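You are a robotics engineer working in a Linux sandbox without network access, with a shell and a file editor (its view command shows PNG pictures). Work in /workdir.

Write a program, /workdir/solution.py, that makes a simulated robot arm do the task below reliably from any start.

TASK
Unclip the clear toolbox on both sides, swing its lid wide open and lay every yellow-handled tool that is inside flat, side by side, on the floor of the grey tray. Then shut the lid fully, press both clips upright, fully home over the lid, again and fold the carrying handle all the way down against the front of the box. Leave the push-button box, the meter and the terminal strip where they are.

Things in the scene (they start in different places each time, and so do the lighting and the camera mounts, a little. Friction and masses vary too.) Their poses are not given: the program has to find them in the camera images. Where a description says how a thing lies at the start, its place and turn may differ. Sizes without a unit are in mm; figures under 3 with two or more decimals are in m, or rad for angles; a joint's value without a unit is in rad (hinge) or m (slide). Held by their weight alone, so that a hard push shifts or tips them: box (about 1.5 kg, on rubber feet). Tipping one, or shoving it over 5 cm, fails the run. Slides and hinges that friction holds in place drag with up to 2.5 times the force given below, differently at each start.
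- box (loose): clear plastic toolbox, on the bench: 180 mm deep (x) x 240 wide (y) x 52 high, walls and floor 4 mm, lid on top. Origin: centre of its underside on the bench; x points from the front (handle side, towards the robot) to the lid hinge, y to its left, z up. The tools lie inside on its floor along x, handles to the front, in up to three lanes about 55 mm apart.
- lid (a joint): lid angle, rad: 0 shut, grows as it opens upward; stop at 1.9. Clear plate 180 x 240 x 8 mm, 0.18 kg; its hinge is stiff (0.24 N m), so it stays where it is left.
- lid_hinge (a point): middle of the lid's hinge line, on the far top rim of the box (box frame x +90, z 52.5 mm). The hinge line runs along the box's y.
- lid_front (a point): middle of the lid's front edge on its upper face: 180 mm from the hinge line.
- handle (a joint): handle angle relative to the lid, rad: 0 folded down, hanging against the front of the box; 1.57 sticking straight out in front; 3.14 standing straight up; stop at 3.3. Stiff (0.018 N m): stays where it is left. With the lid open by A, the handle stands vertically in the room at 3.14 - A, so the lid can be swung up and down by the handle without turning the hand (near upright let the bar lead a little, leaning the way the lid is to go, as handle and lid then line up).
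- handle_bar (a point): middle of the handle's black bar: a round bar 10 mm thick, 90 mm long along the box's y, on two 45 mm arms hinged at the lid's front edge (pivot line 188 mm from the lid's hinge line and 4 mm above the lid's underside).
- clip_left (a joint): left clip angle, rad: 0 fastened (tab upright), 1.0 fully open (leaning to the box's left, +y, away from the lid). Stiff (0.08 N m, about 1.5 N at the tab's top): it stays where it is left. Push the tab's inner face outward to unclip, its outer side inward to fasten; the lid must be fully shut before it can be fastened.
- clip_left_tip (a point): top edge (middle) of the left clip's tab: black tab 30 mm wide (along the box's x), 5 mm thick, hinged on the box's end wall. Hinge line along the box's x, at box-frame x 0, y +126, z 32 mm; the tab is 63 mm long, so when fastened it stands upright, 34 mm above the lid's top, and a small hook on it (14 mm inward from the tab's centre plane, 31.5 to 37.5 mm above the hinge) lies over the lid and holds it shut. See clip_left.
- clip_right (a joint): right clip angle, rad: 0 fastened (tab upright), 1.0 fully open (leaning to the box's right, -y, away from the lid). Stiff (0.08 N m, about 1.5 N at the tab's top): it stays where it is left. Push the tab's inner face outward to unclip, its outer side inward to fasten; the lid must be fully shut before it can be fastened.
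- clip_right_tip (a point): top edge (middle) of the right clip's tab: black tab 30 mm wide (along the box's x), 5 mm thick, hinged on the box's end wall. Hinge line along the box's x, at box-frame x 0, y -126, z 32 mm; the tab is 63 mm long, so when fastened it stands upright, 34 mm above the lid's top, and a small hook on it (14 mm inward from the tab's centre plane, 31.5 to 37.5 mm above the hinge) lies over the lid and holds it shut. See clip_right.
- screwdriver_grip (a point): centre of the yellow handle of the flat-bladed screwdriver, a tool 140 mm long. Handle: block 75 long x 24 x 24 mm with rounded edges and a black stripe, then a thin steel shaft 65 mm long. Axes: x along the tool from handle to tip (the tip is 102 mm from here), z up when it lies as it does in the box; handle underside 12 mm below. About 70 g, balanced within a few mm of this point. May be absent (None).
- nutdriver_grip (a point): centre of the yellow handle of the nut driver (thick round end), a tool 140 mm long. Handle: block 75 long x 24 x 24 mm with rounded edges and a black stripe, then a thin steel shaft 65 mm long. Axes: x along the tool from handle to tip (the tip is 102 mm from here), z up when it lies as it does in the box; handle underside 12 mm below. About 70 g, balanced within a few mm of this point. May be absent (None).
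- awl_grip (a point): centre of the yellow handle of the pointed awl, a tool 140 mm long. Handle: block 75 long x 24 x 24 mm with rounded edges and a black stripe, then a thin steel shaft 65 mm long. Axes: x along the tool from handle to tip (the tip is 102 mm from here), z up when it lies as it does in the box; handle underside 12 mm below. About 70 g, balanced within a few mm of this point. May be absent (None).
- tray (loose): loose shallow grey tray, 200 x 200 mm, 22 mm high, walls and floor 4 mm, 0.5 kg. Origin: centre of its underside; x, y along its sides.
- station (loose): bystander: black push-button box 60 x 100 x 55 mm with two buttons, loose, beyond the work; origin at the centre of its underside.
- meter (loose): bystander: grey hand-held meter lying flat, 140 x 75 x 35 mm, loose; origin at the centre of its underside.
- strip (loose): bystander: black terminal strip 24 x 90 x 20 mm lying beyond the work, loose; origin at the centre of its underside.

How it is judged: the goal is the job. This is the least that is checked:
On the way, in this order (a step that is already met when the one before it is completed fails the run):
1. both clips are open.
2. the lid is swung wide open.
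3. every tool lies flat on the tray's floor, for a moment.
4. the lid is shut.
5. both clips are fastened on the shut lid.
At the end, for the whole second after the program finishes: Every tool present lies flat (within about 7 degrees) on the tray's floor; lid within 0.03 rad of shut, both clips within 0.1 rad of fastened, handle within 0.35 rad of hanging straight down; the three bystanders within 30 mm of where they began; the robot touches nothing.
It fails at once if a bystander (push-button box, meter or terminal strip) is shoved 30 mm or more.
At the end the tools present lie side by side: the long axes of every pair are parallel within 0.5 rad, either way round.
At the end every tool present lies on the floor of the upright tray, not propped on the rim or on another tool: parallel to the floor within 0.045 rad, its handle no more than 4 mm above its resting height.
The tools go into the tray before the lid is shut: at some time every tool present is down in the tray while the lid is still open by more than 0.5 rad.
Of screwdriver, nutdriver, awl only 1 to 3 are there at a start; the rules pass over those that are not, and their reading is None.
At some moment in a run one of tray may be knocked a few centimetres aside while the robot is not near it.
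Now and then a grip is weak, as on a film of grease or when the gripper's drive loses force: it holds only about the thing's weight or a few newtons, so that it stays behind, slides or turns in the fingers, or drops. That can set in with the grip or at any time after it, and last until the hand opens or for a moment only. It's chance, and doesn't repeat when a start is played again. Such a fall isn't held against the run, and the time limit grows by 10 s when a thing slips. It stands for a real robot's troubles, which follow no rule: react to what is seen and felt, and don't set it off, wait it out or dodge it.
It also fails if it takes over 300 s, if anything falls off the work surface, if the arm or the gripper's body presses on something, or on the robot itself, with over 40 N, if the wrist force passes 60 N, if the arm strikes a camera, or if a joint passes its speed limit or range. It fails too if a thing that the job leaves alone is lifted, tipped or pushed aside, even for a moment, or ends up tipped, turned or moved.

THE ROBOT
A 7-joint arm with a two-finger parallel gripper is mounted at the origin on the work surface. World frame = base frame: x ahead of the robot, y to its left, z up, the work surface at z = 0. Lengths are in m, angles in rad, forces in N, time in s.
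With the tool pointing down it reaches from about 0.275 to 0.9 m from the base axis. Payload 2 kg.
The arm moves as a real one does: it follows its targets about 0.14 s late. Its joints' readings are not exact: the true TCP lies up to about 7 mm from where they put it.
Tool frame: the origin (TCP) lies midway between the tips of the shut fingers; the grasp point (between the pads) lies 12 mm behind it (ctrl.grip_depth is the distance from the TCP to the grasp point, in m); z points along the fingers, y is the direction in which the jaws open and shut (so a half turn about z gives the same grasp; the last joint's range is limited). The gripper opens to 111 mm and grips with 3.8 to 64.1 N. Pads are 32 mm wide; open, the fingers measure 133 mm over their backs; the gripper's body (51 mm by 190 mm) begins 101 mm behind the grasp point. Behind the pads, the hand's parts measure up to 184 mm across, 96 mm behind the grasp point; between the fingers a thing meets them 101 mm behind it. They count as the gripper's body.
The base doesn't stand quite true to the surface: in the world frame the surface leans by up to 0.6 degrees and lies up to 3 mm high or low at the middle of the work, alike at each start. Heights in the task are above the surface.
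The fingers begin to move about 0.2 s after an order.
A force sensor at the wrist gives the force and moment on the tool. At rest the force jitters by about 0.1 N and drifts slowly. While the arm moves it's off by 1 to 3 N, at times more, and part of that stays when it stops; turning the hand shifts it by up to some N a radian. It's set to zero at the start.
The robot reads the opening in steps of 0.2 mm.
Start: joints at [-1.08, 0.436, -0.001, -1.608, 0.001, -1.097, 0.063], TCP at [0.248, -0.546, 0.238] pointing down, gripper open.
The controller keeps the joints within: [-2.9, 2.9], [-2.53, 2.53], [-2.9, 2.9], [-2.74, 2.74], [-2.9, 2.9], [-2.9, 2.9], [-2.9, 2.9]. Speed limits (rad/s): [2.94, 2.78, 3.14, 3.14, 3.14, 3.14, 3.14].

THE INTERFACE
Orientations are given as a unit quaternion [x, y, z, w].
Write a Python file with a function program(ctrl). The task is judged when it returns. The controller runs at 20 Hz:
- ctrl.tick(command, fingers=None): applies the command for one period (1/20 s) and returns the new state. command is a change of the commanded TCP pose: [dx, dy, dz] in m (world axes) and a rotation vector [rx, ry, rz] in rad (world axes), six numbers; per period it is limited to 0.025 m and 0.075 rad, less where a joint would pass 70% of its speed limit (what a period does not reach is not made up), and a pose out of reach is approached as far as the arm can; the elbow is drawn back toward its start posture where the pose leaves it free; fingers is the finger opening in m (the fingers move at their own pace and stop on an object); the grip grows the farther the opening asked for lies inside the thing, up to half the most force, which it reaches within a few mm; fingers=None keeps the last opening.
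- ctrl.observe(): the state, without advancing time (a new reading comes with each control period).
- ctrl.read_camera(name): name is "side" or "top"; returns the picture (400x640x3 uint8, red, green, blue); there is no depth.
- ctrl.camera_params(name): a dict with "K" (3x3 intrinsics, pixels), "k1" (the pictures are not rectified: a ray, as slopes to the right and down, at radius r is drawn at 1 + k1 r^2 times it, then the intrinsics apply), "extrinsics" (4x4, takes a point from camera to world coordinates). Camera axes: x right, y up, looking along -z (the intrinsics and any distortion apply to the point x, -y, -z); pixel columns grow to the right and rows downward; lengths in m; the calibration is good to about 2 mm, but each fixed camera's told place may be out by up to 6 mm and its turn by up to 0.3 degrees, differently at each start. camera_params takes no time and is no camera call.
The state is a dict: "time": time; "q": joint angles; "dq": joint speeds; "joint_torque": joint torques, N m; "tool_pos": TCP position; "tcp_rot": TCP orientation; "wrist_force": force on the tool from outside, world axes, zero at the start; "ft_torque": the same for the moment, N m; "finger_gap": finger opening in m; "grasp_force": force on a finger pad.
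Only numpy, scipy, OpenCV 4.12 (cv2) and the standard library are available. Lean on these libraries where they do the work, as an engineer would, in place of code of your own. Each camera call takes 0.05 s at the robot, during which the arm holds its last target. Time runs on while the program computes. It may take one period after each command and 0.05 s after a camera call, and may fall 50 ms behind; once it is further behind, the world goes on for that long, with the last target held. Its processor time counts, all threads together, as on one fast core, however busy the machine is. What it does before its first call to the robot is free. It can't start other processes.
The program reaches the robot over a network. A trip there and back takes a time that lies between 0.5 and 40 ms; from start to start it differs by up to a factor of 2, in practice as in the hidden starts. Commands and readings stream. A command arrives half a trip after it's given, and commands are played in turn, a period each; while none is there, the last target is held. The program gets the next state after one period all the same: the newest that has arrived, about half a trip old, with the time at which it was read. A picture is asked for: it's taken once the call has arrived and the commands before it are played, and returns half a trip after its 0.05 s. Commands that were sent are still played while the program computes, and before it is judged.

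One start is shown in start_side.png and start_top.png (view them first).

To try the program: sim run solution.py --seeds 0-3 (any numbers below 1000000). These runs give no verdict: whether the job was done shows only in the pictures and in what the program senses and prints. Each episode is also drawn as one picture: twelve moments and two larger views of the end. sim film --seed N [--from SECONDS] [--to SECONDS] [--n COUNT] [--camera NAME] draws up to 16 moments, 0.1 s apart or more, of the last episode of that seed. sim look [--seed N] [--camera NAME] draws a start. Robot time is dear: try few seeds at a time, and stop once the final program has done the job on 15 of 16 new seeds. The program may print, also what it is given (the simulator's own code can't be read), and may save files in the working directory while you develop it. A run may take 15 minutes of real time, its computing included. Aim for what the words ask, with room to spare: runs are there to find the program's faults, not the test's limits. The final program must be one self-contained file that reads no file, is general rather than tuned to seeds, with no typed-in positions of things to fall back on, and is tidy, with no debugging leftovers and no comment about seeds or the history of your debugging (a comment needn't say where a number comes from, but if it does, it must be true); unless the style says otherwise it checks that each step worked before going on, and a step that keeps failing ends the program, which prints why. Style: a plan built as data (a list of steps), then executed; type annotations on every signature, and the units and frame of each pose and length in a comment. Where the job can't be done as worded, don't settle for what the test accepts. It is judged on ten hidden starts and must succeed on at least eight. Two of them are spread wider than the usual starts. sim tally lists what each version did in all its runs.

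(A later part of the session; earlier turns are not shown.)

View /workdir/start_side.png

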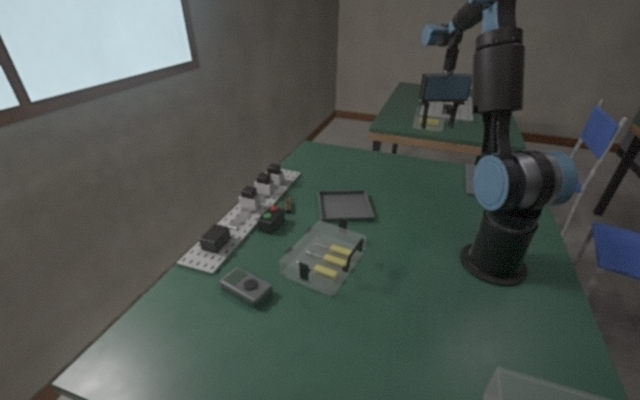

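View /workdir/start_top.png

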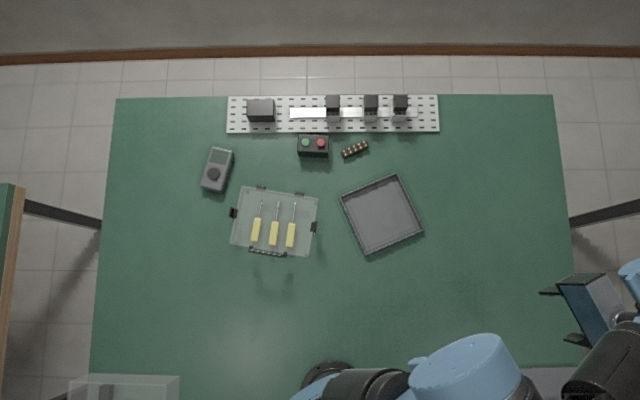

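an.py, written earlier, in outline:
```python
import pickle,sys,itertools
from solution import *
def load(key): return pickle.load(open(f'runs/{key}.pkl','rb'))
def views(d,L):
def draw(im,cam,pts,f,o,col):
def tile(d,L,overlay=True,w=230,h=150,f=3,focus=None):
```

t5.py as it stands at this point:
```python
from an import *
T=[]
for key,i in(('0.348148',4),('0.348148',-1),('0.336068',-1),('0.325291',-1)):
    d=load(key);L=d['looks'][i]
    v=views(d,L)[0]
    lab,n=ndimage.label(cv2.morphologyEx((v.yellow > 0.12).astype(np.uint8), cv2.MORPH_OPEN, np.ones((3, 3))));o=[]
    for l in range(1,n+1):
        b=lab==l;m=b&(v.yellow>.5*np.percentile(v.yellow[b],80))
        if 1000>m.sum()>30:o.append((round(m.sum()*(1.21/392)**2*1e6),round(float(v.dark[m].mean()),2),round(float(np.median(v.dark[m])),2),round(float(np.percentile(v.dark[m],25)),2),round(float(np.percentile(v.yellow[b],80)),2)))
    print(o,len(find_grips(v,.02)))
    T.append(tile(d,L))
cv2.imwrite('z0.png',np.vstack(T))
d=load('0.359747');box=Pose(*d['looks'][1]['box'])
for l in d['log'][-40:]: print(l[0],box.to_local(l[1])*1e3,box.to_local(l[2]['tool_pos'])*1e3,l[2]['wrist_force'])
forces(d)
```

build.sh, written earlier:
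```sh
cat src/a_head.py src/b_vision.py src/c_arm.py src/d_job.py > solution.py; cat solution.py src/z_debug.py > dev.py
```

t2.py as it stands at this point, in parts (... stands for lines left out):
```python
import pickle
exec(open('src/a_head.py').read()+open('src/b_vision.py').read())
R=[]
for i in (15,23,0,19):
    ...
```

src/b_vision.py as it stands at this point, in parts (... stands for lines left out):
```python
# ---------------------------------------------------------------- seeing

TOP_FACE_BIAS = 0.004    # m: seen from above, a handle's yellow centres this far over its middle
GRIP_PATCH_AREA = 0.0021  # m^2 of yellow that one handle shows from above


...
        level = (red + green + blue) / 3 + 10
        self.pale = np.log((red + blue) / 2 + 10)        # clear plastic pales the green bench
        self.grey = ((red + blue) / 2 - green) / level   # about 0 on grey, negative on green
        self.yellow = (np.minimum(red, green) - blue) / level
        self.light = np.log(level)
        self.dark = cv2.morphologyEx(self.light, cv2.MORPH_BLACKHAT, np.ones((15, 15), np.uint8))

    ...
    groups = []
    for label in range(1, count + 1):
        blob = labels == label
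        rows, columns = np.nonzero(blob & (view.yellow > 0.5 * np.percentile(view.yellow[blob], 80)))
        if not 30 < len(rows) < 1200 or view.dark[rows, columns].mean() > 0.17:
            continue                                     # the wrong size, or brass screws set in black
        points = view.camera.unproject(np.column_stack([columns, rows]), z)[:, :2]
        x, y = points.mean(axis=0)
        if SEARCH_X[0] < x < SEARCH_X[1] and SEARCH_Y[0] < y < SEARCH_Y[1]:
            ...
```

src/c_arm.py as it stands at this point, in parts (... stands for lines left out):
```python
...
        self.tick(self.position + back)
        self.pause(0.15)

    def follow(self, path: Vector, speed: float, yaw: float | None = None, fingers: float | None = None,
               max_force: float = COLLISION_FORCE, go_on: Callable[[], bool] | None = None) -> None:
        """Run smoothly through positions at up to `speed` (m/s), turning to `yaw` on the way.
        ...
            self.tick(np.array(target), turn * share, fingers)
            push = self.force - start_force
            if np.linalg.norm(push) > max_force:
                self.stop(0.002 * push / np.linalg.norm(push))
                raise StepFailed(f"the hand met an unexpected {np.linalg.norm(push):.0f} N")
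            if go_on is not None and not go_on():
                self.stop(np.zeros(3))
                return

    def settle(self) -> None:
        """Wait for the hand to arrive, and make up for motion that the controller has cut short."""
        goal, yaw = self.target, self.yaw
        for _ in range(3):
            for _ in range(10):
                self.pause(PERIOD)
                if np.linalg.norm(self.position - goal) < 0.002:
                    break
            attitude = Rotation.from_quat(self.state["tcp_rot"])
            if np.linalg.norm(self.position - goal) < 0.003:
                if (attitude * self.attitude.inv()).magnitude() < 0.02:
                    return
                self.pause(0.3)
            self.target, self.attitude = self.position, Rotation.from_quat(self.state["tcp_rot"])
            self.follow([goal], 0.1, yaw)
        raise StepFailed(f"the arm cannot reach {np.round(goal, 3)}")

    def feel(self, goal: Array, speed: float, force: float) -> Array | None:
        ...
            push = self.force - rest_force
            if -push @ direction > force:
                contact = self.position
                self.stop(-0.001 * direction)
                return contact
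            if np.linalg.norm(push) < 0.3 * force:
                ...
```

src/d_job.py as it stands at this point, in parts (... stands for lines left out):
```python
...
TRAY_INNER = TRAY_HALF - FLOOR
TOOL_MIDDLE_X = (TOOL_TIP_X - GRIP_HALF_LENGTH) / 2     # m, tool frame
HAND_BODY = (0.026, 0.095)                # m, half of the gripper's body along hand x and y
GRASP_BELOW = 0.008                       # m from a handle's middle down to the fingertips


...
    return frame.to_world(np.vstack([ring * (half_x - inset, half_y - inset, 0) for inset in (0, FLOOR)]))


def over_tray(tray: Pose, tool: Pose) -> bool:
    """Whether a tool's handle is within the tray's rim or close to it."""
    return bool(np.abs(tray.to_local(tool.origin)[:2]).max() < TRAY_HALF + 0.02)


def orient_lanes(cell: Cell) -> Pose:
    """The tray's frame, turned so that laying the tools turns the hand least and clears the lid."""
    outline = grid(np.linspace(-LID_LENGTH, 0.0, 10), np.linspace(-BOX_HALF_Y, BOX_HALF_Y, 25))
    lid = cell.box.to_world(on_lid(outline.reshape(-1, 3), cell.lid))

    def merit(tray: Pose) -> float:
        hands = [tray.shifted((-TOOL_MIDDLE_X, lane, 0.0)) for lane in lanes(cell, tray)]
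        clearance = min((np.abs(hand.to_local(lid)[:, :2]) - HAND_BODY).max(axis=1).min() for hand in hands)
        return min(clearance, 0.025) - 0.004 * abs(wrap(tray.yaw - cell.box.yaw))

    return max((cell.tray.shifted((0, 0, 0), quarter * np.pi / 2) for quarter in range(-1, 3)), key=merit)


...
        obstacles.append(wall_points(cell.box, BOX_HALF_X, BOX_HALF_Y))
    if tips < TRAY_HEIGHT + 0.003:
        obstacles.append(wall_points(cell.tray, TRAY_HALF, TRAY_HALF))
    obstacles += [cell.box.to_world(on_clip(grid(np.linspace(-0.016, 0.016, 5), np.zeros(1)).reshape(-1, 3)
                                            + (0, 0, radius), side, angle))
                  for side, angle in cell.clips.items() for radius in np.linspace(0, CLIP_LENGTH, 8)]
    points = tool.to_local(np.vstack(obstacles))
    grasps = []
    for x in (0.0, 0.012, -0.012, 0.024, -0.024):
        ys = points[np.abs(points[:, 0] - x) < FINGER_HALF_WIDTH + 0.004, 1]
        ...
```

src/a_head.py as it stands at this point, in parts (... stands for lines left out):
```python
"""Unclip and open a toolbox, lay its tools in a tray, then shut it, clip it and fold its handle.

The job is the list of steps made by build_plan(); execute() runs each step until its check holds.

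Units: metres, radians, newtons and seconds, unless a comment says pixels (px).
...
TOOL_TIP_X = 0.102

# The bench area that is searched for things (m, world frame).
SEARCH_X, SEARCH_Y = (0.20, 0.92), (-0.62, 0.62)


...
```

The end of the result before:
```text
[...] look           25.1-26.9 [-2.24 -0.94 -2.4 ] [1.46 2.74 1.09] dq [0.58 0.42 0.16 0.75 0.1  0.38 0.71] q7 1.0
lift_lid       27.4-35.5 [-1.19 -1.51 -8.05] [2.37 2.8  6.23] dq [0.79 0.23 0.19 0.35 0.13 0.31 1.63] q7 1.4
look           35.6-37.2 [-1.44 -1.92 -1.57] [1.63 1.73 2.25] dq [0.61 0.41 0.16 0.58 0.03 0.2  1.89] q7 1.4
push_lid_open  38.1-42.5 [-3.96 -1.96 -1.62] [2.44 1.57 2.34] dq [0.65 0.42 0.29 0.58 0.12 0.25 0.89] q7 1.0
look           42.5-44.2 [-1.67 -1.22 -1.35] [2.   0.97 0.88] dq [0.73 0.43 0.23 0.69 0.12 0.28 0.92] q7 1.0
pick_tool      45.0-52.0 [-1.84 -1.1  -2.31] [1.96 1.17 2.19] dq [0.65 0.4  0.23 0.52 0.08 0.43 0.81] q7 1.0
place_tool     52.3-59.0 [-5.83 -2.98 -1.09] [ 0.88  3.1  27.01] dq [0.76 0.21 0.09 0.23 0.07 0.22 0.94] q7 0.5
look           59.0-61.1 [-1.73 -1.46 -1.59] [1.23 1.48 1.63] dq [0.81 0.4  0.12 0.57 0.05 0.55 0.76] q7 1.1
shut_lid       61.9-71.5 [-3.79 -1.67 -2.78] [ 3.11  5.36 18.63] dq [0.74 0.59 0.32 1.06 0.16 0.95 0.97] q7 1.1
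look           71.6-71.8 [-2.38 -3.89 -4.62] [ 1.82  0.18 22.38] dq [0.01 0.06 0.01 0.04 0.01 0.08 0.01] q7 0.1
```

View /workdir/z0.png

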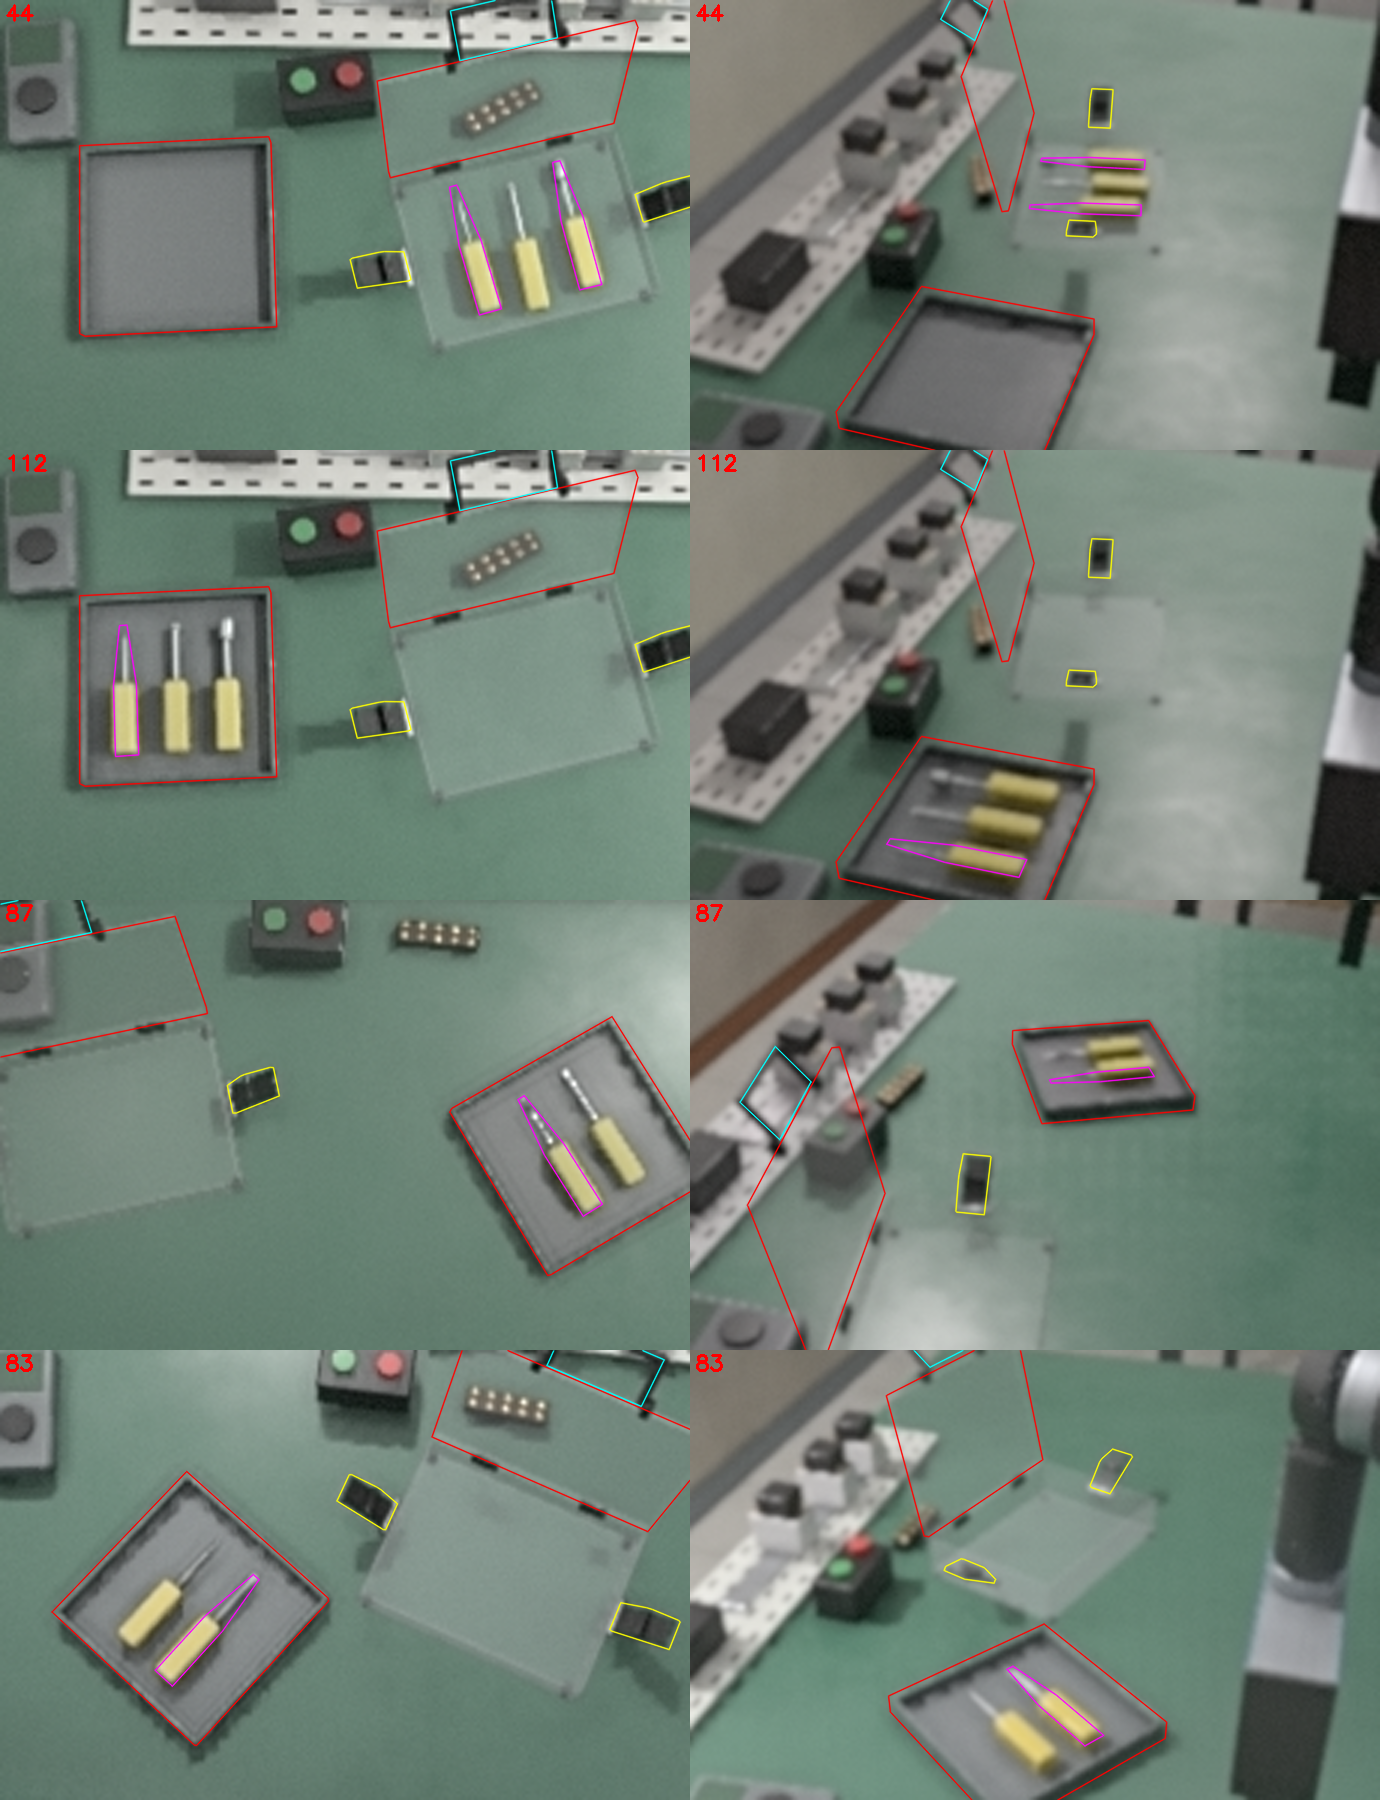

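```bash
cd /workdir; cat > t6.py <<'E'
from an import *
import glob
d=load('0.359747')
log=d['log'];P=np.array([l[2]['tool_pos'] for l in log]);T=np.array([l[1] for l in log])
last=-9
for i in range(5,len(log)):
    if np.abs(T[i]-T[i-4]).max()<1e-6 and np.abs(T[i+1 if i+1<len(log) else i]-T[i]).max()>1e-6: print(log[i][0],'%.1f'%log[i][2]['time'],T[i],(P[i]-T[i])*1e3)
E
python3 t6.py
cat > t5.py <<'E'
from an import *
import glob
def stats(v,pic):
    sm=cv2.GaussianBlur(pic.astype(np.float32),(0,0),.6);Y=np.minimum(sm[...,0],sm[...,1])-sm[...,2]
    lev=np.median(sm[100:300,200:440].mean(-1))
    lab,n=ndimage.label(cv2.morphologyEx((v.yellow > 0.12).astype(np.uint8), cv2.MORPH_OPEN, np.ones((3, 3))));o=[]
    for l in range(1,n+1):
        b=lab==l
        if not 1200>b.sum()>30: continue
        pk=np.percentile(Y[b],80);m=b&(Y>.5*pk);r,c=np.nonzero(m)
        x,y,_=v.camera.unproject([[c.mean(),r.mean()]],.02)[0]
        if not(.2<x<.92 and abs(y)<.62):continue
        core=ndimage.binary_erosion(m)
        if core.sum()<3: core=m
        o.append((x,y,m.sum()*(1.21/392)**2*1e3,pk/lev,np.percentile(v.yellow[b],80),v.dark[core].mean(),v.light[core].std()))
    return o
R=[]
for f in glob.glob('runs/*.pkl'):
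    d=pickle.load(open(f,'rb'))
    for L in d['looks'][1:9]: R+=stats(views(d,L)[0],L['im']['top'])
for i in range(24):
    d=pickle.load(open(f'data/seed{i}.pkl','rb'));p=np.mean(d['top'][:2],0);R+=stats(View(Camera(d['top_p']),p),p)
R=np.array(R);t=R[:,0]<.67
for m in (t,~t): print(m.sum(),'\n',np.percentile(R[m],[0,5,50,95,100],axis=0))
E
python3 t5.py
```

```text
touch_box 2.3 [ 0.62 -0.12  0.14] [-0.74  1.1   0.42]
touch_box 3.2 [ 0.62 -0.12  0.08] [ 0.51 -0.78  1.62]
touch_box 7.1 [0.55 0.03 0.07] [ 0.44 -0.46  1.37]
touch_box 8.5 [0.55 0.03 0.05] [-0.47 -0.46  0.24]
touch_box 13.8 [ 0.48 -0.05  0.07] [ 1.01 -0.08  1.3 ]
touch_box 15.3 [ 0.48 -0.05  0.05] [-0.02 -0.41  0.27]
open_clip 19.5 [ 0.61 -0.03  0.14] [-1.54 -0.78 -0.93]
open_clip 20.1 [ 0.61 -0.03  0.08] [-1.31 -0.57 -0.28]
open_clip 23.1 [ 0.63 -0.24  0.14] [-1.08 -0.17 -1.25]
open_clip 23.7 [ 0.63 -0.24  0.08] [-0.07  1.16 -0.55]
lift_lid 29.2 [ 0.52 -0.14  0.14] [-0.02 -1.15  0.7 ]
lift_lid 31.1 [ 0.52 -0.14  0.09] [ 0.24  0.76 -0.39]
lift_lid 32.0 [ 0.52 -0.14  0.09] [ 0.58  0.64 -0.62]
lift_lid 35.2 [ 0.63 -0.13  0.26] [0.82 0.16 0.69]
push_lid_open 39.7 [ 0.57 -0.05  0.18] [-0.79  0.27 -0.66]
push_lid_open 42.1 [ 0.72 -0.04  0.21] [-0.28  1.61 -1.44]
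pick_tool 46.5 [ 0.59 -0.19  0.14] [-0.97  0.78 -0.74]
pick_tool 47.4 [ 0.59 -0.19  0.07] [0.61 0.24 0.62]
pick_tool 51.2 [ 0.59 -0.19  0.01] [ 0.09  0.76 -0.46]
place_tool 53.6 [0.59 0.14 0.1 ] [-0.66 -0.48 -1.34]
place_tool 54.4 [0.59 0.14 0.05] [-0.12  0.58 -0.94]
place_tool 58.5 [0.59 0.14 0.01] [-0.15  0.58 -1.18]
look 59.6 [0.59 0.14 0.14] [1.43 1.02 0.57]
shut_lid 65.0 [ 0.79 -0.03  0.32] [-0.03  2.87  1.37]
shut_lid 66.3 [ 0.79 -0.03  0.2 ] [ 0.44 -2.05 -1.24]
shut_lid 70.0 [ 0.57 -0.05  0.07] [-0.22 -2.23 -2.06]
126 
 [[ 0.42 -0.36  1.59  0.28  0.21  0.    0.02]
 [ 0.45 -0.3   1.7   0.36  0.22  0.    0.03]
 [ 0.52 -0.08  1.89  0.45  0.27  0.01  0.05]
 [ 0.59  0.33  2.05  0.56  0.34  0.05  0.11]
 [ 0.6   0.35  2.23  0.58  0.34  0.08  0.13]]
37 
 [[ 0.7  -0.14  0.3   0.13  0.17  0.38  0.08]
 [ 0.71 -0.12  0.32  0.13  0.17  0.4   0.08]
 [ 0.72 -0.07  0.63  0.14  0.18  0.45  0.14]
 [ 0.76 -0.03  1.45  0.17  0.21  0.53  0.25]
 [ 0.77 -0.03  1.64  0.19  0.21  0.67  0.26]]
```

```bash
cd /workdir; cat > ed.py <<'E'
def sub(s,a,b):
    assert s.count(a)==1,(s.count(a),a); return s.replace(a,b)
def between(s,a,b,new):
    i=s.index(a); j=s.index(b,i); return s[:i]+new+s[j:]
E
python3 - <<'E'
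from ed import *
s=open('src/b_vision.py').read()
s=sub(s,"""        self.yellow = (np.minimum(red, green) - blue) / level
""","""        self.yellow_light = np.minimum(red, green) - blue
        self.yellow = self.yellow_light / level
""")
s=between(s,"        rows, columns = np.nonzero(blob &","        points = view.camera.unproject(np.col","""        blob &= view.yellow_light > 0.5 * np.percentile(view.yellow_light[blob], 80)
        core = ndimage.binary_erosion(blob)
        if not 15 < core.sum() < 1000 or view.dark[core].mean() > 0.18:
            continue                                     # the wrong size, or brass screws set in black
        rows, columns = np.nonzero(blob)
""")
s=sub(s,"GRIP_PATCH_AREA = 0.0021 ","GRIP_PATCH_AREA = 0.0019 ")
open('src/b_vision.py','w').write(s)

s=open('src/c_arm.py').read()
s=between(s,"    def stop(","    def follow",'''    def back_off(self, direction: Array, rest_force: Array) -> None:
        """Leave a contact along a unit vector until the force is back at rest_force (N, world axes)."""
        self.tick(self.position + 0.001 * direction)
        self.pause(0.15)
        for _ in range(12):
            if (self.force - rest_force) @ direction < 2.5:
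                return
            self.tick(self.target + 0.0004 * direction)

''')
s=sub(s,"self.stop(0.002 * push / np.linalg.norm(push))","self.back_off(push / np.linalg.norm(push), start_force)")
s=sub(s,"self.stop(np.zeros(3))\n","self.pause(0.2)\n")
s=sub(s,"self.stop(-0.001 * direction)","self.back_off(-direction, rest_force)")
s=between(s,"        for _ in range(3):\n            for _ in range(10)","        raise StepFailed(f\"the arm cannot",'''        for _ in range(3):
            positions = []
            for _ in range(20):
                self.pause(PERIOD)
                positions.append(self.position)
                attitude = Rotation.from_quat(self.state["tcp_rot"])
                if (np.linalg.norm(self.position - goal) < 0.0015
                        and (attitude * self.attitude.inv()).magnitude() < 0.015):
                    return
            self.target, self.attitude = np.mean(positions[-8:], axis=0), attitude
            self.follow([goal], 0.1, yaw)
''')
open('src/c_arm.py','w').write(s)

s=open('src/d_job.py').read()
s=between(s,"    def merit(tray","    return max((cell.tray.shifted",'''    clips = clip_points(cell)

    def gap(frame: Pose, half_size: Vector, points: Array) -> float:
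        return float((np.abs(frame.to_local(points)[:, :2]) - half_size).max(axis=1).min())

    def merit(tray: Pose) -> float:
        hands = [tray.shifted((-TOOL_MIDDLE_X, lane, 0.0)) for lane in lanes(cell, tray)]
        clearance = min(min(gap(hand, HAND_BODY, lid), gap(hand, HAND_LOW_PARTS, clips)) for hand in hands)
        return min(clearance, 0.025) - 0.004 * abs(wrap(tray.yaw - cell.box.yaw))

''')
s=s.replace("cell.lid))\n\n    clips =","cell.lid))\n    clips =")
s=sub(s,"turns the hand least and clears the lid.","clears the lid and clips with the least turn.")
s=sub(s,"turned so that laying the tools clears","turned so that laying tools clears")
s=sub(s,"GRASP_BELOW =","HAND_LOW_PARTS = (0.038, 0.032)           # m, the same for the fingers with a handle between them\nGRASP_BELOW =")
s=between(s,"    obstacles += [cell.box.to_world(on_clip","    grasps = []","    points = tool.to_local(np.vstack(obstacles + [clip_points(cell)]))\n")
s=sub(s,"def over_tray(",'''def clip_points(cell: Cell) -> Array:
    """Points (m, world frame) that cover both clips' tabs."""
    tab = grid(np.linspace(-CLIP_HALF_WIDTH, CLIP_HALF_WIDTH, 5), np.linspace(0.0, CLIP_LENGTH, 9))
    return cell.box.to_world(np.vstack([on_clip(tab.reshape(-1, 3)[:, [0, 2, 1]], side, angle)
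                                        for side, angle in cell.clips.items()]))


def over_tray(''')
open('src/d_job.py','w').write(s)
E
sh build.sh; cat > t7.py <<'E'
from an import *
import glob
for f in glob.glob('runs/*.pkl'):
    d=pickle.load(open(f,'rb'))
    print(f,[len(find_grips(views(d,L)[0],.02)) for L in d['looks']])
print([len(find_grips(View(Camera(d['top_p']),np.mean(d['top'][:2],0)),.02)) for d in (pickle.load(open(f'data/seed{i}.pkl','rb')) for i in range(24))])
E
python3 t7.py; time sim run dev.py --seeds 12,14,15,21
```

```text
runs/0.336068.pkl [2, 2, 2, 2, 2, 2, 2, 2, 2, 2, 2, 2, 2, 2, 2]
runs/0.325291.pkl [2, 2, 2, 2, 2, 2, 2, 2, 2, 2, 2, 2, 2, 2, 2]
runs/0.348148.pkl [3, 3, 3, 3, 3, 3, 3, 3, 3, 3, 3, 3, 3, 3, 3]
runs/0.359747.pkl [1, 1, 1, 1, 1, 1]
runs/0.328611.pkl [2, 2, 2, 2, 2, 2, 2, 2, 2, 2, 2, 2]
[2, 2, 3, 1, 2, 1, 2, 2, 3, 1, 1, 2, 3, 2, 1, 2, 2, 2, 3, 1, 3, 3, 3, 2]
seed 12: ran (134.98 s, 4.79 s of it while the program computed)
  peaks (forces smoothed over 0.04 s; joint_speed as a share of its limit): {'wrist_N': 21.04, 'joint_speed': 0.64}
  printed:
    key 0.348148
      0.0 box (596 -74 0 0.26) tray (567 242 0 0.06) lid 0.00 h 2.68 clips 0.07 -0.03 
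      18.0 box (598 -80 4 0.26) tray (569 235 4 0.06) lid 0.00 h 2.68 clips 0.07 -0.03 
      shift [ 1.176 -6.674  3.603]
      26.9 box (598 -80 4 0.26) tray (600 282 4 0.06) lid 0.00 h 2.68 clips 1.00 1.12 B(-28 -58 16 -0.02) B(-38 1 16 -0.05) B(-26 53 16 0.02)
      37.1 box (598 -80 4 0.26) tray (600 282 4 0.06) lid 1.10 h 2.04 clips 1.00 1.12 B(-28 -58 16 -0.01) B(-38 1 16 -0.05) B(-28 53 16 0.03)
      44.0 box (598 -80 4 0.26) tray (600 282 4 0.06) lid 1.78 h 2.36 clips 1.00 1.12 B(-28 -58 16 -0.01) B(-38 1 16 -0.06) B(-27 53 16 0.03)
      61.6 box (598 -80 4 0.26) tray (600 282 4 0.06) lid 1.78 h 2.36 clips 1.00 1.12 B(-28 -58 16 -0.01) T(-34 51 16 0.01) B(-38 1 16 -0.05)
      79.3 box (598 -80 4 0.26) tray (600 282 4 0.06) lid 1.78 h 2.36 clips 1.00 1.12 B(-28 -58 16 -0.00) T(-34 51 16 0.00) T(-35 -2 16 0.01)
      97.1 box (598 -80 4 0.26) tray (600 282 4 0.06) lid 1.78 h 2.36 clips 1.00 1.12 T(-35 -56 16 0.01) T(-34 51 16 0.00) T(-35 -2 16 0.01)
      109.3 box (598 -80 4 0.26) tray (600 282 4 0.06) lid 0.00 h 2.00 clips 1.02 1.12 T(-35 -55 16 0.00) T(-34 51 16 0.00) T(-35 -2 16 0.01)
      122.9 box (598 -80 4 0.26) tray (600 282 4 0.06) lid 0.00 h 2.00 clips 0.07 -0.03 T(-35 -56 16 0.01) T(-34 51 16 0.00) T(-35 -2 16 0.01)
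      133.2 box (598 -80 4 0.26) tray (600 282 4 0.06) lid 0.00 h 0.04 clips 0.07 -0.03 T(-35 -56 16 0.01) T(-34 51 16 0.00) T(-35 -2 16 0.01)
    Done: the tools lie in the tray, and the box is shut, clipped and its handle folded.
      feels: place_tool [ 73.3 408.7   5.6]; place_tool [ 62.6 355.7   5.4]; place_tool [ 52.  302.8   5.4]; shut_lid [-48.2  87.5  60.2]; fasten_clip [  -0.1 -138.7   88.2]; fasten_clip [  0.3 138.5  88.4]; fold_handle [-120.5   -0.5    7. ]
seed 14: ran (99.76 s, 3.37 s of it while the program computed)
  peaks (forces smoothed over 0.04 s; joint_speed as a share of its limit): {'wrist_N': 22.9, 'joint_speed': 0.6}
  printed:
    key 0.359747
      0.0 box (618 -124 0 0.07) tray (598 215 0 -0.20) lid 0.00 h 2.96 clips 0.07 -0.00 
      18.4 box (622 -133 4 0.07) tray (602 206 4 -0.20) lid 0.00 h 2.96 clips 0.07 -0.00 
      shift [ 3.331 -8.972  3.784]
      27.2 box (622 -133 4 0.07) tray (622 135 4 -0.20) lid 0.00 h 2.96 clips 1.02 1.00 B(-31 -54 16 0.01)
      37.3 box (622 -133 4 0.07) tray (622 135 4 -0.20) lid 1.10 h 2.04 clips 1.00 1.00 B(-32 -54 16 0.01)
      44.2 box (622 -133 4 0.07) tray (622 135 4 -0.20) lid 1.78 h 2.36 clips 1.02 1.00 B(-32 -54 16 0.00)
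      61.6 box (622 -133 4 0.07) tray (622 135 4 -0.20) lid 1.78 h 2.36 clips 1.02 1.00 T(-36 -1 16 0.03)
      73.8 box (622 -133 4 0.07) tray (622 135 4 -0.20) lid 0.00 h 1.96 clips 1.02 1.02 T(-36 -1 16 0.03)
      87.6 box (622 -133 4 0.07) tray (622 135 4 -0.20) lid 0.00 h 1.96 clips 0.07 -0.00 T(-36 -1 16 0.03)
      97.9 box (622 -133 4 0.07) tray (622 135 4 -0.20) lid 0.00 h 0.16 clips 0.07 -0.00 T(-36 -1 16 0.03)
    Done: the tools lie in the tray, and the box is shut, clipped and its handle folded.
      feels: place_tool [-13.2 275.8   5.6]; shut_lid [-48.3  87.3  60.2]; fasten_clip [  -0.3 -139.1   88.1]; fasten_clip [  0.2 138.2  88.3]; fold_handle [-120.1   -0.2    7. ]
seed 15: ran (116.34 s, 4.06 s of it while the program computed)
  peaks (forces smoothed over 0.04 s; joint_speed as a share of its limit): {'wrist_N': 26.31, 'joint_speed': 0.5}
  printed:
    key 0.336068
      0.0 box (538 305 0 0.23) tray (629 -167 0 0.54) lid 0.00 h 2.76 clips 0.02 0.05 
      18.7 box (543 298 1 0.23) tray (634 -174 1 0.54) lid 0.00 h 2.76 clips 0.02 0.05 
      shift [ 4.32  -6.558  1.395]
      27.8 box (543 298 1 0.23) tray (634 -174 1 0.54) lid 0.00 h 2.76 clips 0.87 0.92 B(-26 -4 16 0.01) B(-37 55 16 -0.01)
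      38.5 box (543 298 1 0.23) tray (533 -192 1 0.54) lid 1.10 h 2.00 clips 0.90 0.90 B(-26 -3 16 0.01) B(-37 55 16 -0.02)
      44.9 box (543 298 1 0.23) tray (533 -192 1 0.54) lid 1.80 h 1.92 clips 0.90 0.90 B(-26 -3 16 0.02) B(-36 55 16 -0.02)
      61.5 box (543 298 1 0.23) tray (533 -192 1 0.54) lid 1.80 h 1.92 clips 0.90 0.90 T(-27 -30 16 0.02) B(-37 55 16 -0.02)
      79.7 box (543 298 1 0.23) tray (533 -192 1 0.54) lid 1.80 h 1.92 clips 0.90 0.90 T(-28 -29 16 0.01) T(-28 25 16 0.01)
      91.9 box (543 298 1 0.23) tray (533 -192 1 0.54) lid 0.03 h 1.92 clips 0.90 0.90 T(-28 -29 16 0.01) T(-28 25 16 0.02)
      105.1 box (543 298 1 0.23) tray (533 -192 1 0.54) lid 0.00 h 2.04 clips 0.02 0.02 T(-28 -29 16 0.01) T(-28 25 16 0.02)
      114.5 box (543 298 1 0.23) tray (533 -192 1 0.54) lid 0.00 h 0.08 clips 0.02 0.02 T(-28 -29 16 0.01) T(-28 25 16 0.02)
    Done: the tools lie in the tray, and the box is shut, clipped and its handle folded.
      feels: place_tool [-143.4 -510.9   11.2]; place_tool [-159.9 -459.5   11.1]; shut_lid [-48.2 -88.5  61.2]; fasten_clip [ -0.1 138.9  88.1]; fasten_clip [   0.1 -138.5   88.3]; fold_handle [-118.1   -0.8    6.9]
seed 21: ran (128.93 s, 4.63 s of it while the program computed)
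  peaks (forces smoothed over 0.04 s; joint_speed as a share of its limit): {'wrist_N': 32.67, 'joint_speed': 0.49}
  printed:
    key 0.360375
      0.0 box (457 274 0 -0.00) tray (434 -172 0 0.27) lid 0.00 h 2.76 clips 0.02 0.07 
      17.8 box (455 264 2 -0.00) tray (432 -182 2 0.27) lid 0.00 h 2.76 clips 0.02 0.07 
      shift [-2.091 -9.655  1.96 ]
      26.5 box (455 264 2 -0.00) tray (432 -182 2 0.27) lid 0.00 h 2.76 clips 0.97 1.02 B(-30 -57 16 -0.02) B(-38 55 16 0.06) B(-38 3 16 -0.04)
      36.8 box (455 264 2 -0.00) tray (432 -182 2 0.27) lid 1.12 h 1.84 clips 1.00 0.95 B(-31 -56 16 0.01) B(-38 57 16 0.08) B(-38 4 16 -0.04)
      42.7 box (455 264 2 -0.00) tray (371 -270 2 0.27) lid 1.78 h 2.32 clips 0.97 0.95 B(-31 -56 16 0.00) B(-38 57 16 0.07) B(-38 4 16 -0.03)
      58.5 box (455 264 2 -0.00) tray (371 -270 2 0.27) lid 1.78 h 2.32 clips 0.97 0.95 B(-38 57 16 0.07) B(-39 4 16 -0.03) T(-29 -56 16 -0.00)
      75.9 box (455 264 2 -0.00) tray (371 -270 2 0.27) lid 1.78 h 2.32 clips 0.97 0.95 B(-38 57 16 0.07) T(-29 -56 16 0.01) T(-29 -1 16 0.02)
      93.5 box (455 264 2 -0.00) tray (371 -270 2 0.27) lid 1.78 h 2.32 clips 0.97 0.95 T(-28 -56 16 0.01) T(-29 -1 16 0.03) T(-30 53 16 0.00)
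      105.2 box (455 264 2 -0.00) tray (371 -270 2 0.27) lid 0.00 h 1.96 clips 0.97 0.95 T(-28 -56 16 0.01) T(-29 -1 16 0.03) T(-30 52 16 0.00)
      117.8 box (455 264 2 -0.00) tray (371 -270 2 0.27) lid 0.00 h 1.96 clips 0.05 0.02 T(-29 -56 16 0.01) T(-29 -1 16 0.03) T(-30 52 16 0.00)
      127.1 box (455 264 2 -0.00) tray (371 -270 2 0.27) lid 0.00 h 0.12 clips 0.05 0.02 T(-29 -56 16 0.01) T(-29 -2 16 0.03) T(-30 52 16 0.00)
    Done: the tools lie in the tray, and the box is shut, clipped and its handle folded.
      feels: place_tool [ -97.6 -596.2   11.9]; place_tool [-112.3 -544.1   11.8]; place_tool [-127.  -492.2   11.8]; shut_lid [-48.  -88.4  61.2]; fasten_clip [  0.1 139.6  88. ]; fasten_clip [   0.2 -138.3   88.6]; fold_handle [-119.1   -0.7    7. ]
seed 12 drawn, picture: /workdir/pics/film_34_12.png
seed 14 drawn, picture: /workdir/pics/film_34_14.png
seed 15 drawn, picture: /workdir/pics/film_34_15.png
seed 21 drawn, picture: /workdir/pics/film_34_21.png
4 run

real	1m27.723s
user	0m0.024s
sys	0m0.004s
```

View /workdir/pics/film_34_21.png

```bash
cd /workdir; sed -i 's/SEARCH_X, SEARCH_Y = (0.20, 0.92)/SEARCH_X, SEARCH_Y = (0.16, 0.92)/' src/a_head.py; cat > src/z_drop.py <<'E'


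# ---- development-only fault injection: let go of the bar / tool on the way
_prog2=program
def program(ctrl):
    key='%.6f'%np.array(ctrl.camera_params('top')['extrinsics'])[0,3]
    cfg=DROPS[key]; bars=list(cfg['bar']); tools=list(cfg['tool']); st=dict(mode=None,n=0,cell=None,want=0.)
    G=globals()
    for n in('lift_lid','place_tool'):
        def mk(n,f):
            def g(c,*a):
                st.update(mode=n,cell=c,spec=(bars if n=='lift_lid' else tools).pop(0) if (bars if n=='lift_lid' else tools) else None)
                try: return f(c,*a)
                finally: st['mode']=None
            return g
        G[n]=mk(n,G[n])
    plan=G['build_plan']
    G['build_plan']=lambda: plan()[:6]
    class C:
        def __getattr__(s,n): return getattr(ctrl,n)
        def tick(s,cmd,fingers=None):
            if fingers is not None: st['want']=fingers
            c=st['cell']
            if st['mode'] and st['spec'] is not None:
                p=c.box.to_local(c.arm.position)
                if st['mode']=='lift_lid': hit=st['want']==0 and p[2]>st['spec']
                else:
                    k,v=st['spec']
                    hit={'by':lambda:p[1]*np.sign(c.box.to_local(c.tray.origin)[1])>v,'td':lambda:np.abs(c.tray.to_local(c.arm.position)[:2]).max()<v}[k]()
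                if hit: st['spec']=None; st['n']=9; print('  INJECT',st['mode'],p.round(3))
            if st['n']>0:
                st['n']-=1; fingers=(0.04 if st['mode']!='lift_lid' else 0.022) if st['n'] else st['want']
                if st['mode']=='lift_lid' and st['n']<4: st['n']=st['n'] if c.box.to_local(c.arm.position)[2]<0 else st['n']
            return ctrl.tick(cmd,fingers=fingers)
    _prog2(C())
E
python3 - <<'E'
import pickle
for i in (2,8,18,20,22): print(i,'%.6f'%pickle.load(open(f'data/seed{i}.pkl','rb'))['top_p']['extrinsics'][0,3])
E
cat > mkdrop.py <<'E'
import pickle,sys
cfg=eval(sys.argv[1])
D={'%.6f'%pickle.load(open(f'data/seed{i}.pkl','rb'))['top_p']['extrinsics'][0,3]:v for i,v in cfg.items()}
open('drop.py','w').write(open('dev.py').read()+'\nDROPS=%r\n'%D+open('src/z_drop.py').read())
E
sh build.sh; python3 mkdrop.py "{2:dict(bar=[0.13],tool=[('by',0.0),None,('by',0.0),None,('by',0.03)]),18:dict(bar=[0.18],tool=[('by',0.06),None,('by',0.02),None,('td',0.2)]),22:dict(bar=[],tool=[('td',0.25),None,('td',0.15),None,('td',0.1)])}"; time sim run drop.py --seeds 2,18,22
```

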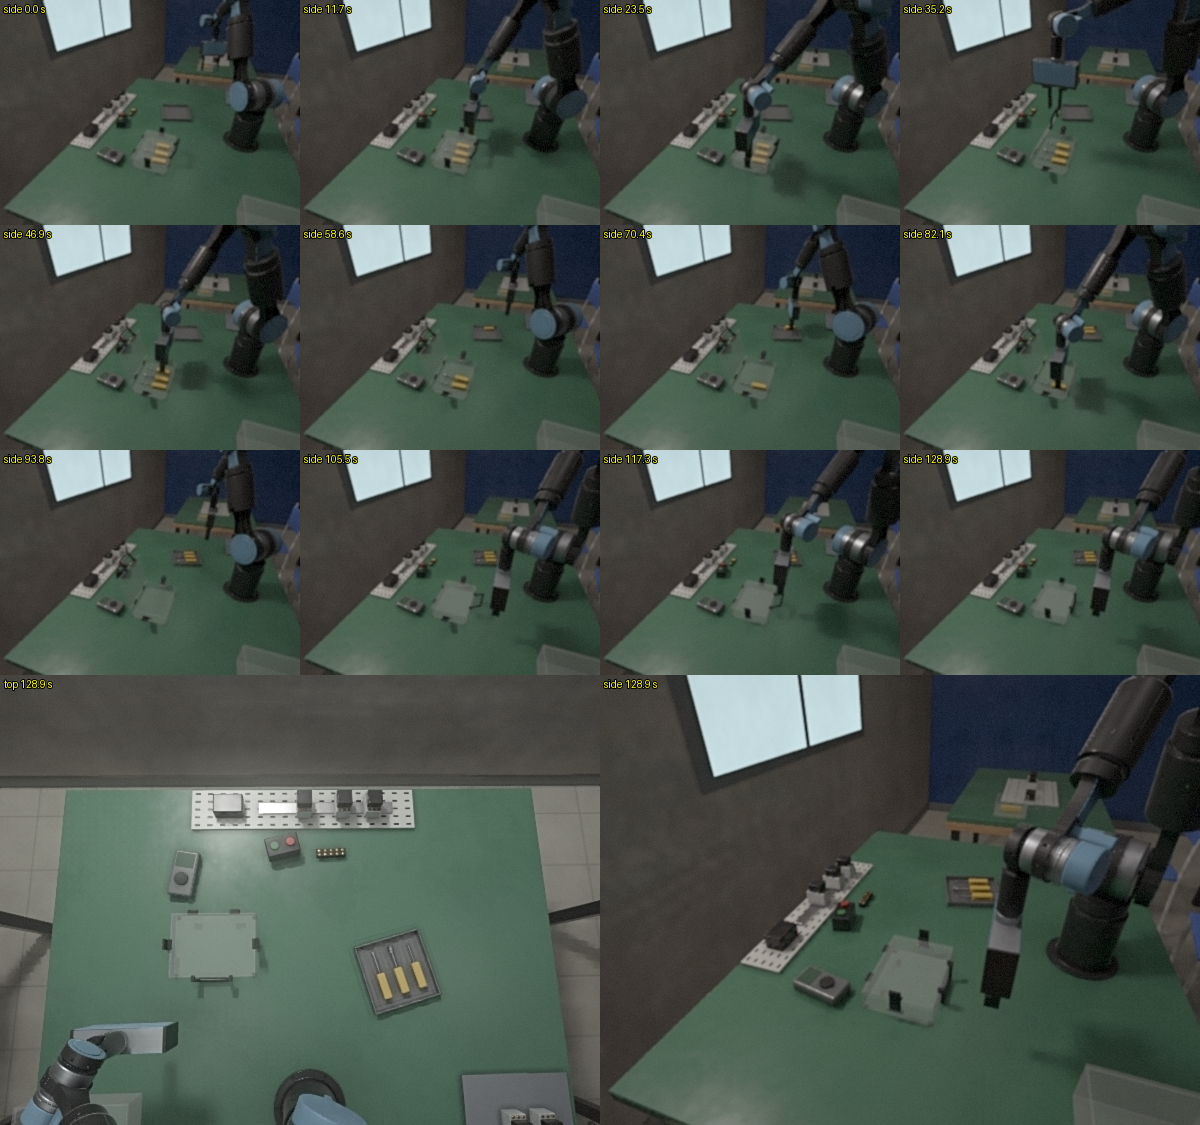

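```text
2 0.340078
8 0.360533
18 0.349289
20 0.361029
22 0.332947
seed 2: ran (175.71 s, 8.64 s of it while the program computed)
  peaks (forces smoothed over 0.04 s; joint_speed as a share of its limit): {'wrist_N': 24.94, 'joint_speed': 0.63}
  printed:
    key 0.340078
      0.0 box (596 124 0 -0.23) tray (480 -258 0 -0.23) lid 0.00 h 2.80 clips -0.00 0.05 
      17.8 box (591 119 2 -0.23) tray (475 -263 2 -0.23) lid 0.00 h 2.80 clips -0.00 0.05 
      shift [-4.954 -5.17   2.133]
      26.9 box (591 119 2 -0.23) tray (475 -263 2 -0.23) lid 0.00 h 2.80 clips 1.00 1.07 B(-30 56 16 -0.01) B(-31 0 16 0.00) B(-31 -56 16 0.06)
      INJECT lift_lid [-0.092 -0.001  0.13 ]
      36.2 box (591 119 2 -0.23) tray (475 -263 2 -0.23) lid 0.35 h 2.72 clips 1.00 1.12 B(-27 56 16 -0.02) B(-28 1 16 -0.02) B(-30 -56 16 0.08)
      45.7 box (591 119 2 -0.23) tray (475 -263 2 -0.23) lid 1.05 h 2.28 clips 1.00 1.10 B(-31 55 16 -0.00) B(-31 -0 16 -0.00) B(-31 -56 16 0.08)
      52.7 box (591 119 2 -0.23) tray (534 -303 2 -0.23) lid 1.80 h 2.36 clips 0.97 1.07 B(-30 55 16 -0.00) B(-31 -0 16 -0.01) B(-31 -56 16 0.07)
    lay the tools in the tray: the tool slipped from the fingers as it was lifted
      62.5 box (591 119 2 -0.23) tray (534 -303 2 -0.23) lid 1.80 h 2.36 clips 1.00 1.07 B(-31 55 16 -0.00) B(-31 -0 16 0.00) B(-30 -58 16 0.07)
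      INJECT place_tool [-0.03  -0.059  0.09 ]
    lay the tools in the tray: the tool slipped from the fingers as it was carried
      74.0 box (591 119 2 -0.23) tray (534 -303 2 -0.23) lid 1.80 h 2.36 clips 0.97 1.10 B(-30 55 16 -0.01) B(-38 -29 16 -0.19) B(-31 -1 16 -0.06)
      92.2 box (591 119 2 -0.23) tray (534 -303 2 -0.23) lid 1.80 h 2.36 clips 1.00 1.10 B(-37 -31 16 -0.18) B(-33 -4 16 -0.13) T(-29 -54 16 -0.01)
      104.4 box (591 119 2 -0.23) tray (534 -303 2 -0.23) lid 1.80 h 2.36 clips 1.00 1.07 B(-28 21 16 0.02) B(-37 -30 16 -0.18) T(-29 -55 16 -0.00)
      INJECT place_tool [-0.037 -0.033  0.09 ]
    lay the tools in the tray: the tool slipped from the fingers as it was carried
      115.8 box (591 119 2 -0.23) tray (534 -303 2 -0.23) lid 1.80 h 2.36 clips 1.00 1.10 B(-29 -6 16 0.13) B(-29 20 16 0.12) T(-29 -55 16 -0.00)
      128.4 box (591 119 2 -0.23) tray (534 -303 2 -0.23) lid 1.80 h 2.36 clips 1.00 1.10 B(-27 -20 16 0.13) B(-28 21 16 0.03) T(-29 -55 16 -0.01)
      145.3 box (591 119 2 -0.23) tray (534 -303 2 -0.23) lid 1.80 h 2.36 clips 1.00 1.10 B(-27 -20 16 0.13) T(-29 -1 16 -0.00) T(-29 -54 16 -0.00)
      INJECT place_tool [-0.027 -0.033  0.099]
    lay the tools in the tray: the tool slipped from the fingers as it was carried
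      157.1 box (591 119 2 -0.23) tray (534 -303 2 -0.23) lid 1.80 h 2.36 clips 0.97 1.12 T(-30 -1 16 0.00) B(-69 -166 16 -2.66) T(-29 -54 16 0.00)
      173.5 box (591 119 2 -0.23) tray (534 -303 2 -0.23) lid 1.80 h 2.36 clips 1.00 1.12 T(37 54 16 -3.14) T(-29 -1 16 0.00) T(-29 -54 16 0.00)
    Done: the tools lie in the tray, and the box is shut, clipped and its handle folded.
      feels: place_tool [  10.7 -478.7   12. ]; free_tool [-33.   -4.6  28.3]; free_tool [-28.6  -6.4  28.3]; place_tool [  10.6 -424.7   11.2]; place_tool [  75.  -370.6   13.5]
seed 18: ran (124.32 s, 5.67 s of it while the program computed)
  peaks (forces smoothed over 0.04 s; joint_speed as a share of its limit): {'wrist_N': 23.91, 'joint_speed': 0.58}
  printed:
    key 0.349289
      0.0 box (534 -115 0 0.07) tray (485 288 0 -0.11) lid 0.00 h 2.96 clips 0.05 -0.03 
      18.0 box (537 -121 4 0.07) tray (488 283 4 -0.11) lid 0.00 h 2.96 clips 0.05 -0.03 
      shift [ 2.435 -5.558  4.194]
      26.6 box (537 -121 4 0.07) tray (542 282 4 -0.04) lid 0.00 h 2.96 clips 0.95 0.90 B(-26 2 16 0.04) B(-30 58 16 -0.04) B(-37 -56 16 -3.13)
      INJECT lift_lid [-0.069 -0.     0.183]
      36.6 box (537 -121 4 0.07) tray (542 282 4 -0.04) lid 0.62 h 2.80 clips 0.95 0.87 B(-28 2 16 0.04) B(-31 58 16 -0.04) B(-42 -56 16 0.00)
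      45.8 box (537 -121 4 0.07) tray (542 282 4 -0.04) lid 1.10 h 2.12 clips 0.97 0.87 B(-28 3 16 0.05) B(-31 59 16 -0.05) B(-40 -55 16 0.03)
      52.6 box (537 -121 4 0.07) tray (542 282 4 -0.04) lid 1.80 h 3.04 clips 0.97 1.12 B(-28 3 16 0.05) B(-31 59 16 -0.05) B(-40 -55 16 0.03)
      INJECT place_tool [-0.03   0.061  0.091]
    lay the tools in the tray: the tool slipped from the fingers as it was carried
      64.2 box (537 -121 4 0.07) tray (542 282 4 -0.04) lid 1.80 h 3.00 clips 0.97 0.87 B(-28 3 16 0.05) B(-30 83 16 0.11) B(-40 -55 16 0.02)
      81.1 box (537 -121 4 0.07) tray (542 282 4 -0.04) lid 1.80 h 3.00 clips 0.97 0.87 T(-35 52 16 0.02) B(-28 3 16 0.05) B(-40 -55 16 0.02)
      INJECT place_tool [-0.028  0.026  0.099]
    lay the tools in the tray: the tool slipped from the fingers as it was carried
      93.1 box (537 -121 4 0.07) tray (542 282 4 -0.04) lid 1.80 h 3.00 clips 1.02 0.87 T(-35 51 16 0.01) B(-40 -55 16 0.02) B(-96 173 16 -2.98)
      109.8 box (537 -121 4 0.07) tray (542 282 4 -0.04) lid 1.80 h 3.00 clips 1.02 0.87 T(32 -2 16 -3.14) T(-35 52 16 0.02) B(-40 -55 16 0.02)
      INJECT place_tool [-0.029  0.222  0.101]
    lay the tools in the tray: the tool slipped from the fingers as it was carried
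      122.1 box (537 -121 4 0.07) tray (542 282 4 -0.04) lid 1.80 h 3.00 clips 1.02 0.87 T(32 -2 16 3.14) T(-35 52 16 0.02) T(-53 -42 16 0.11)
    Done: the tools lie in the tray, and the box is shut, clipped and its handle folded.
      feels: place_tool [  8.1 457.9  11.3]; place_tool [ 66.4 397.3  10.1]
seed 22: ran (185.0 s, 9.25 s of it while the program computed)
  peaks (forces smoothed over 0.04 s; joint_speed as a share of its limit): {'wrist_N': 25.69, 'joint_speed': 0.47}
  printed:
    key 0.332947
      0.0 box (562 -124 0 -0.26) tray (529 276 0 -0.79) lid 0.00 h 2.68 clips 0.07 0.05 
      17.6 box (565 -125 4 -0.26) tray (533 276 4 -0.79) lid 0.00 h 2.68 clips 0.07 0.05 
      shift [ 3.1   -0.598  3.963]
      26.1 box (565 -125 4 -0.26) tray (533 276 4 -0.79) lid 0.00 h 2.68 clips 1.00 1.10 B(-39 56 16 -0.00) B(-36 -0 16 -0.02) B(-31 -53 16 -0.02)
      36.0 box (565 -125 4 -0.26) tray (533 276 4 -0.79) lid 1.10 h 2.08 clips 1.00 1.10 B(-40 55 16 0.00) B(-36 -0 16 -0.02) B(-32 -53 16 -0.02)
      42.3 box (565 -125 4 -0.26) tray (533 276 4 -0.79) lid 1.80 h 2.28 clips 1.00 1.12 B(-40 55 16 0.00) B(-36 -0 16 -0.02) B(-32 -53 16 -0.03)
      INJECT place_tool [-0.039  0.056  0.09 ]
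    lay the tools in the tray: the tool slipped from the fingers as it was carried
      54.2 box (565 -125 4 -0.26) tray (533 276 4 -0.79) lid 1.80 h 2.28 clips 1.00 1.10 B(-42 98 16 -0.06) B(-36 -0 16 -0.02) B(-32 -53 16 -0.02)
      71.5 box (565 -125 4 -0.26) tray (533 276 4 -0.79) lid 1.80 h 2.28 clips 1.00 1.10 T(-33 53 16 0.01) B(-42 98 16 -0.07) B(-32 -53 16 -0.02)
      INJECT place_tool [-0.103  0.193  0.101]
    lay the tools in the tray: the tool slipped from the fingers as it was carried
      83.6 box (565 -125 4 -0.26) tray (533 276 4 -0.79) lid 1.80 h 2.28 clips 1.00 1.12 T(16 18 16 -0.60)! T(-33 59 16 0.15)! B(-42 98 16 -0.06)
      101.6 box (565 -125 4 -0.26) tray (533 276 4 -0.79) lid 1.80 h 2.28 clips 1.00 1.12 T(-32 58 16 0.17)! T(28 -2 16 -3.14) B(-42 98 16 -0.06)
    lay the tools in the tray: the tool slipped from the fingers as it was lifted
      110.9 box (565 -125 4 -0.26) tray (533 276 4 -0.79) lid 1.80 h 2.28 clips 1.00 1.12 T(-32 52 16 0.17) T(28 -2 16 -3.14) B(-42 98 16 -0.07)
      123.0 box (565 -125 4 -0.26) tray (533 276 4 -0.79) lid 1.80 h 2.28 clips 1.00 1.12 T(-32 52 16 0.16) T(28 -2 16 -3.13) B(-42 83 16 -0.07)
      INJECT place_tool [-0.147  0.27   0.101]
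    lay the tools in the tray: the tool slipped from the fingers as it was lowered
      134.9 box (565 -125 4 -0.26) tray (533 276 4 -0.79) lid 1.80 h 2.28 clips 1.00 1.12 T(-52 -1 16 0.27)! T(-32 50 16 0.16) T(29 -6 16 2.89)!
      151.6 box (565 -125 4 -0.26) tray (533 276 4 -0.79) lid 1.80 h 2.28 clips 1.00 1.12 T(-32 52 16 0.18)! T(-44 -34 16 -0.05)! T(26 -62 16 3.13)!
      167.1 box (565 -125 4 -0.26) tray (533 276 4 -0.79) lid 1.80 h 2.28 clips 1.00 1.12 T(-31 53 16 0.01) T(-45 -33 16 0.04)! T(24 -61 16 3.09)!
      182.8 box (565 -125 4 -0.26) tray (533 276 4 -0.79) lid 1.80 h 2.28 clips 1.00 1.12 T(34 9 16 -3.14) T(-31 52 16 -0.00) T(-45 -33 16 0.04)
    Done: the tools lie in the tray, and the box is shut, clipped and its handle folded.
      feels: place_tool [-135.5  440.8    9.9]; place_tool [-107.2  361.6    9. ]; free_tool [-41.8  97.5  27.4]; place_tool [-116.7  297.7    7.9]; place_tool [-135.4  440.8    8. ]; place_tool [-102.1  370.2    7.5]
seed 2 drawn, picture: /workdir/pics/film_37_2.png
seed 18 drawn, picture: /workdir/pics/film_37_18.png
seed 22 drawn, picture: /workdir/pics/film_37_22.png
3 run

real	2m6.261s
user	0m0.025s
sys	0m0.004s
```

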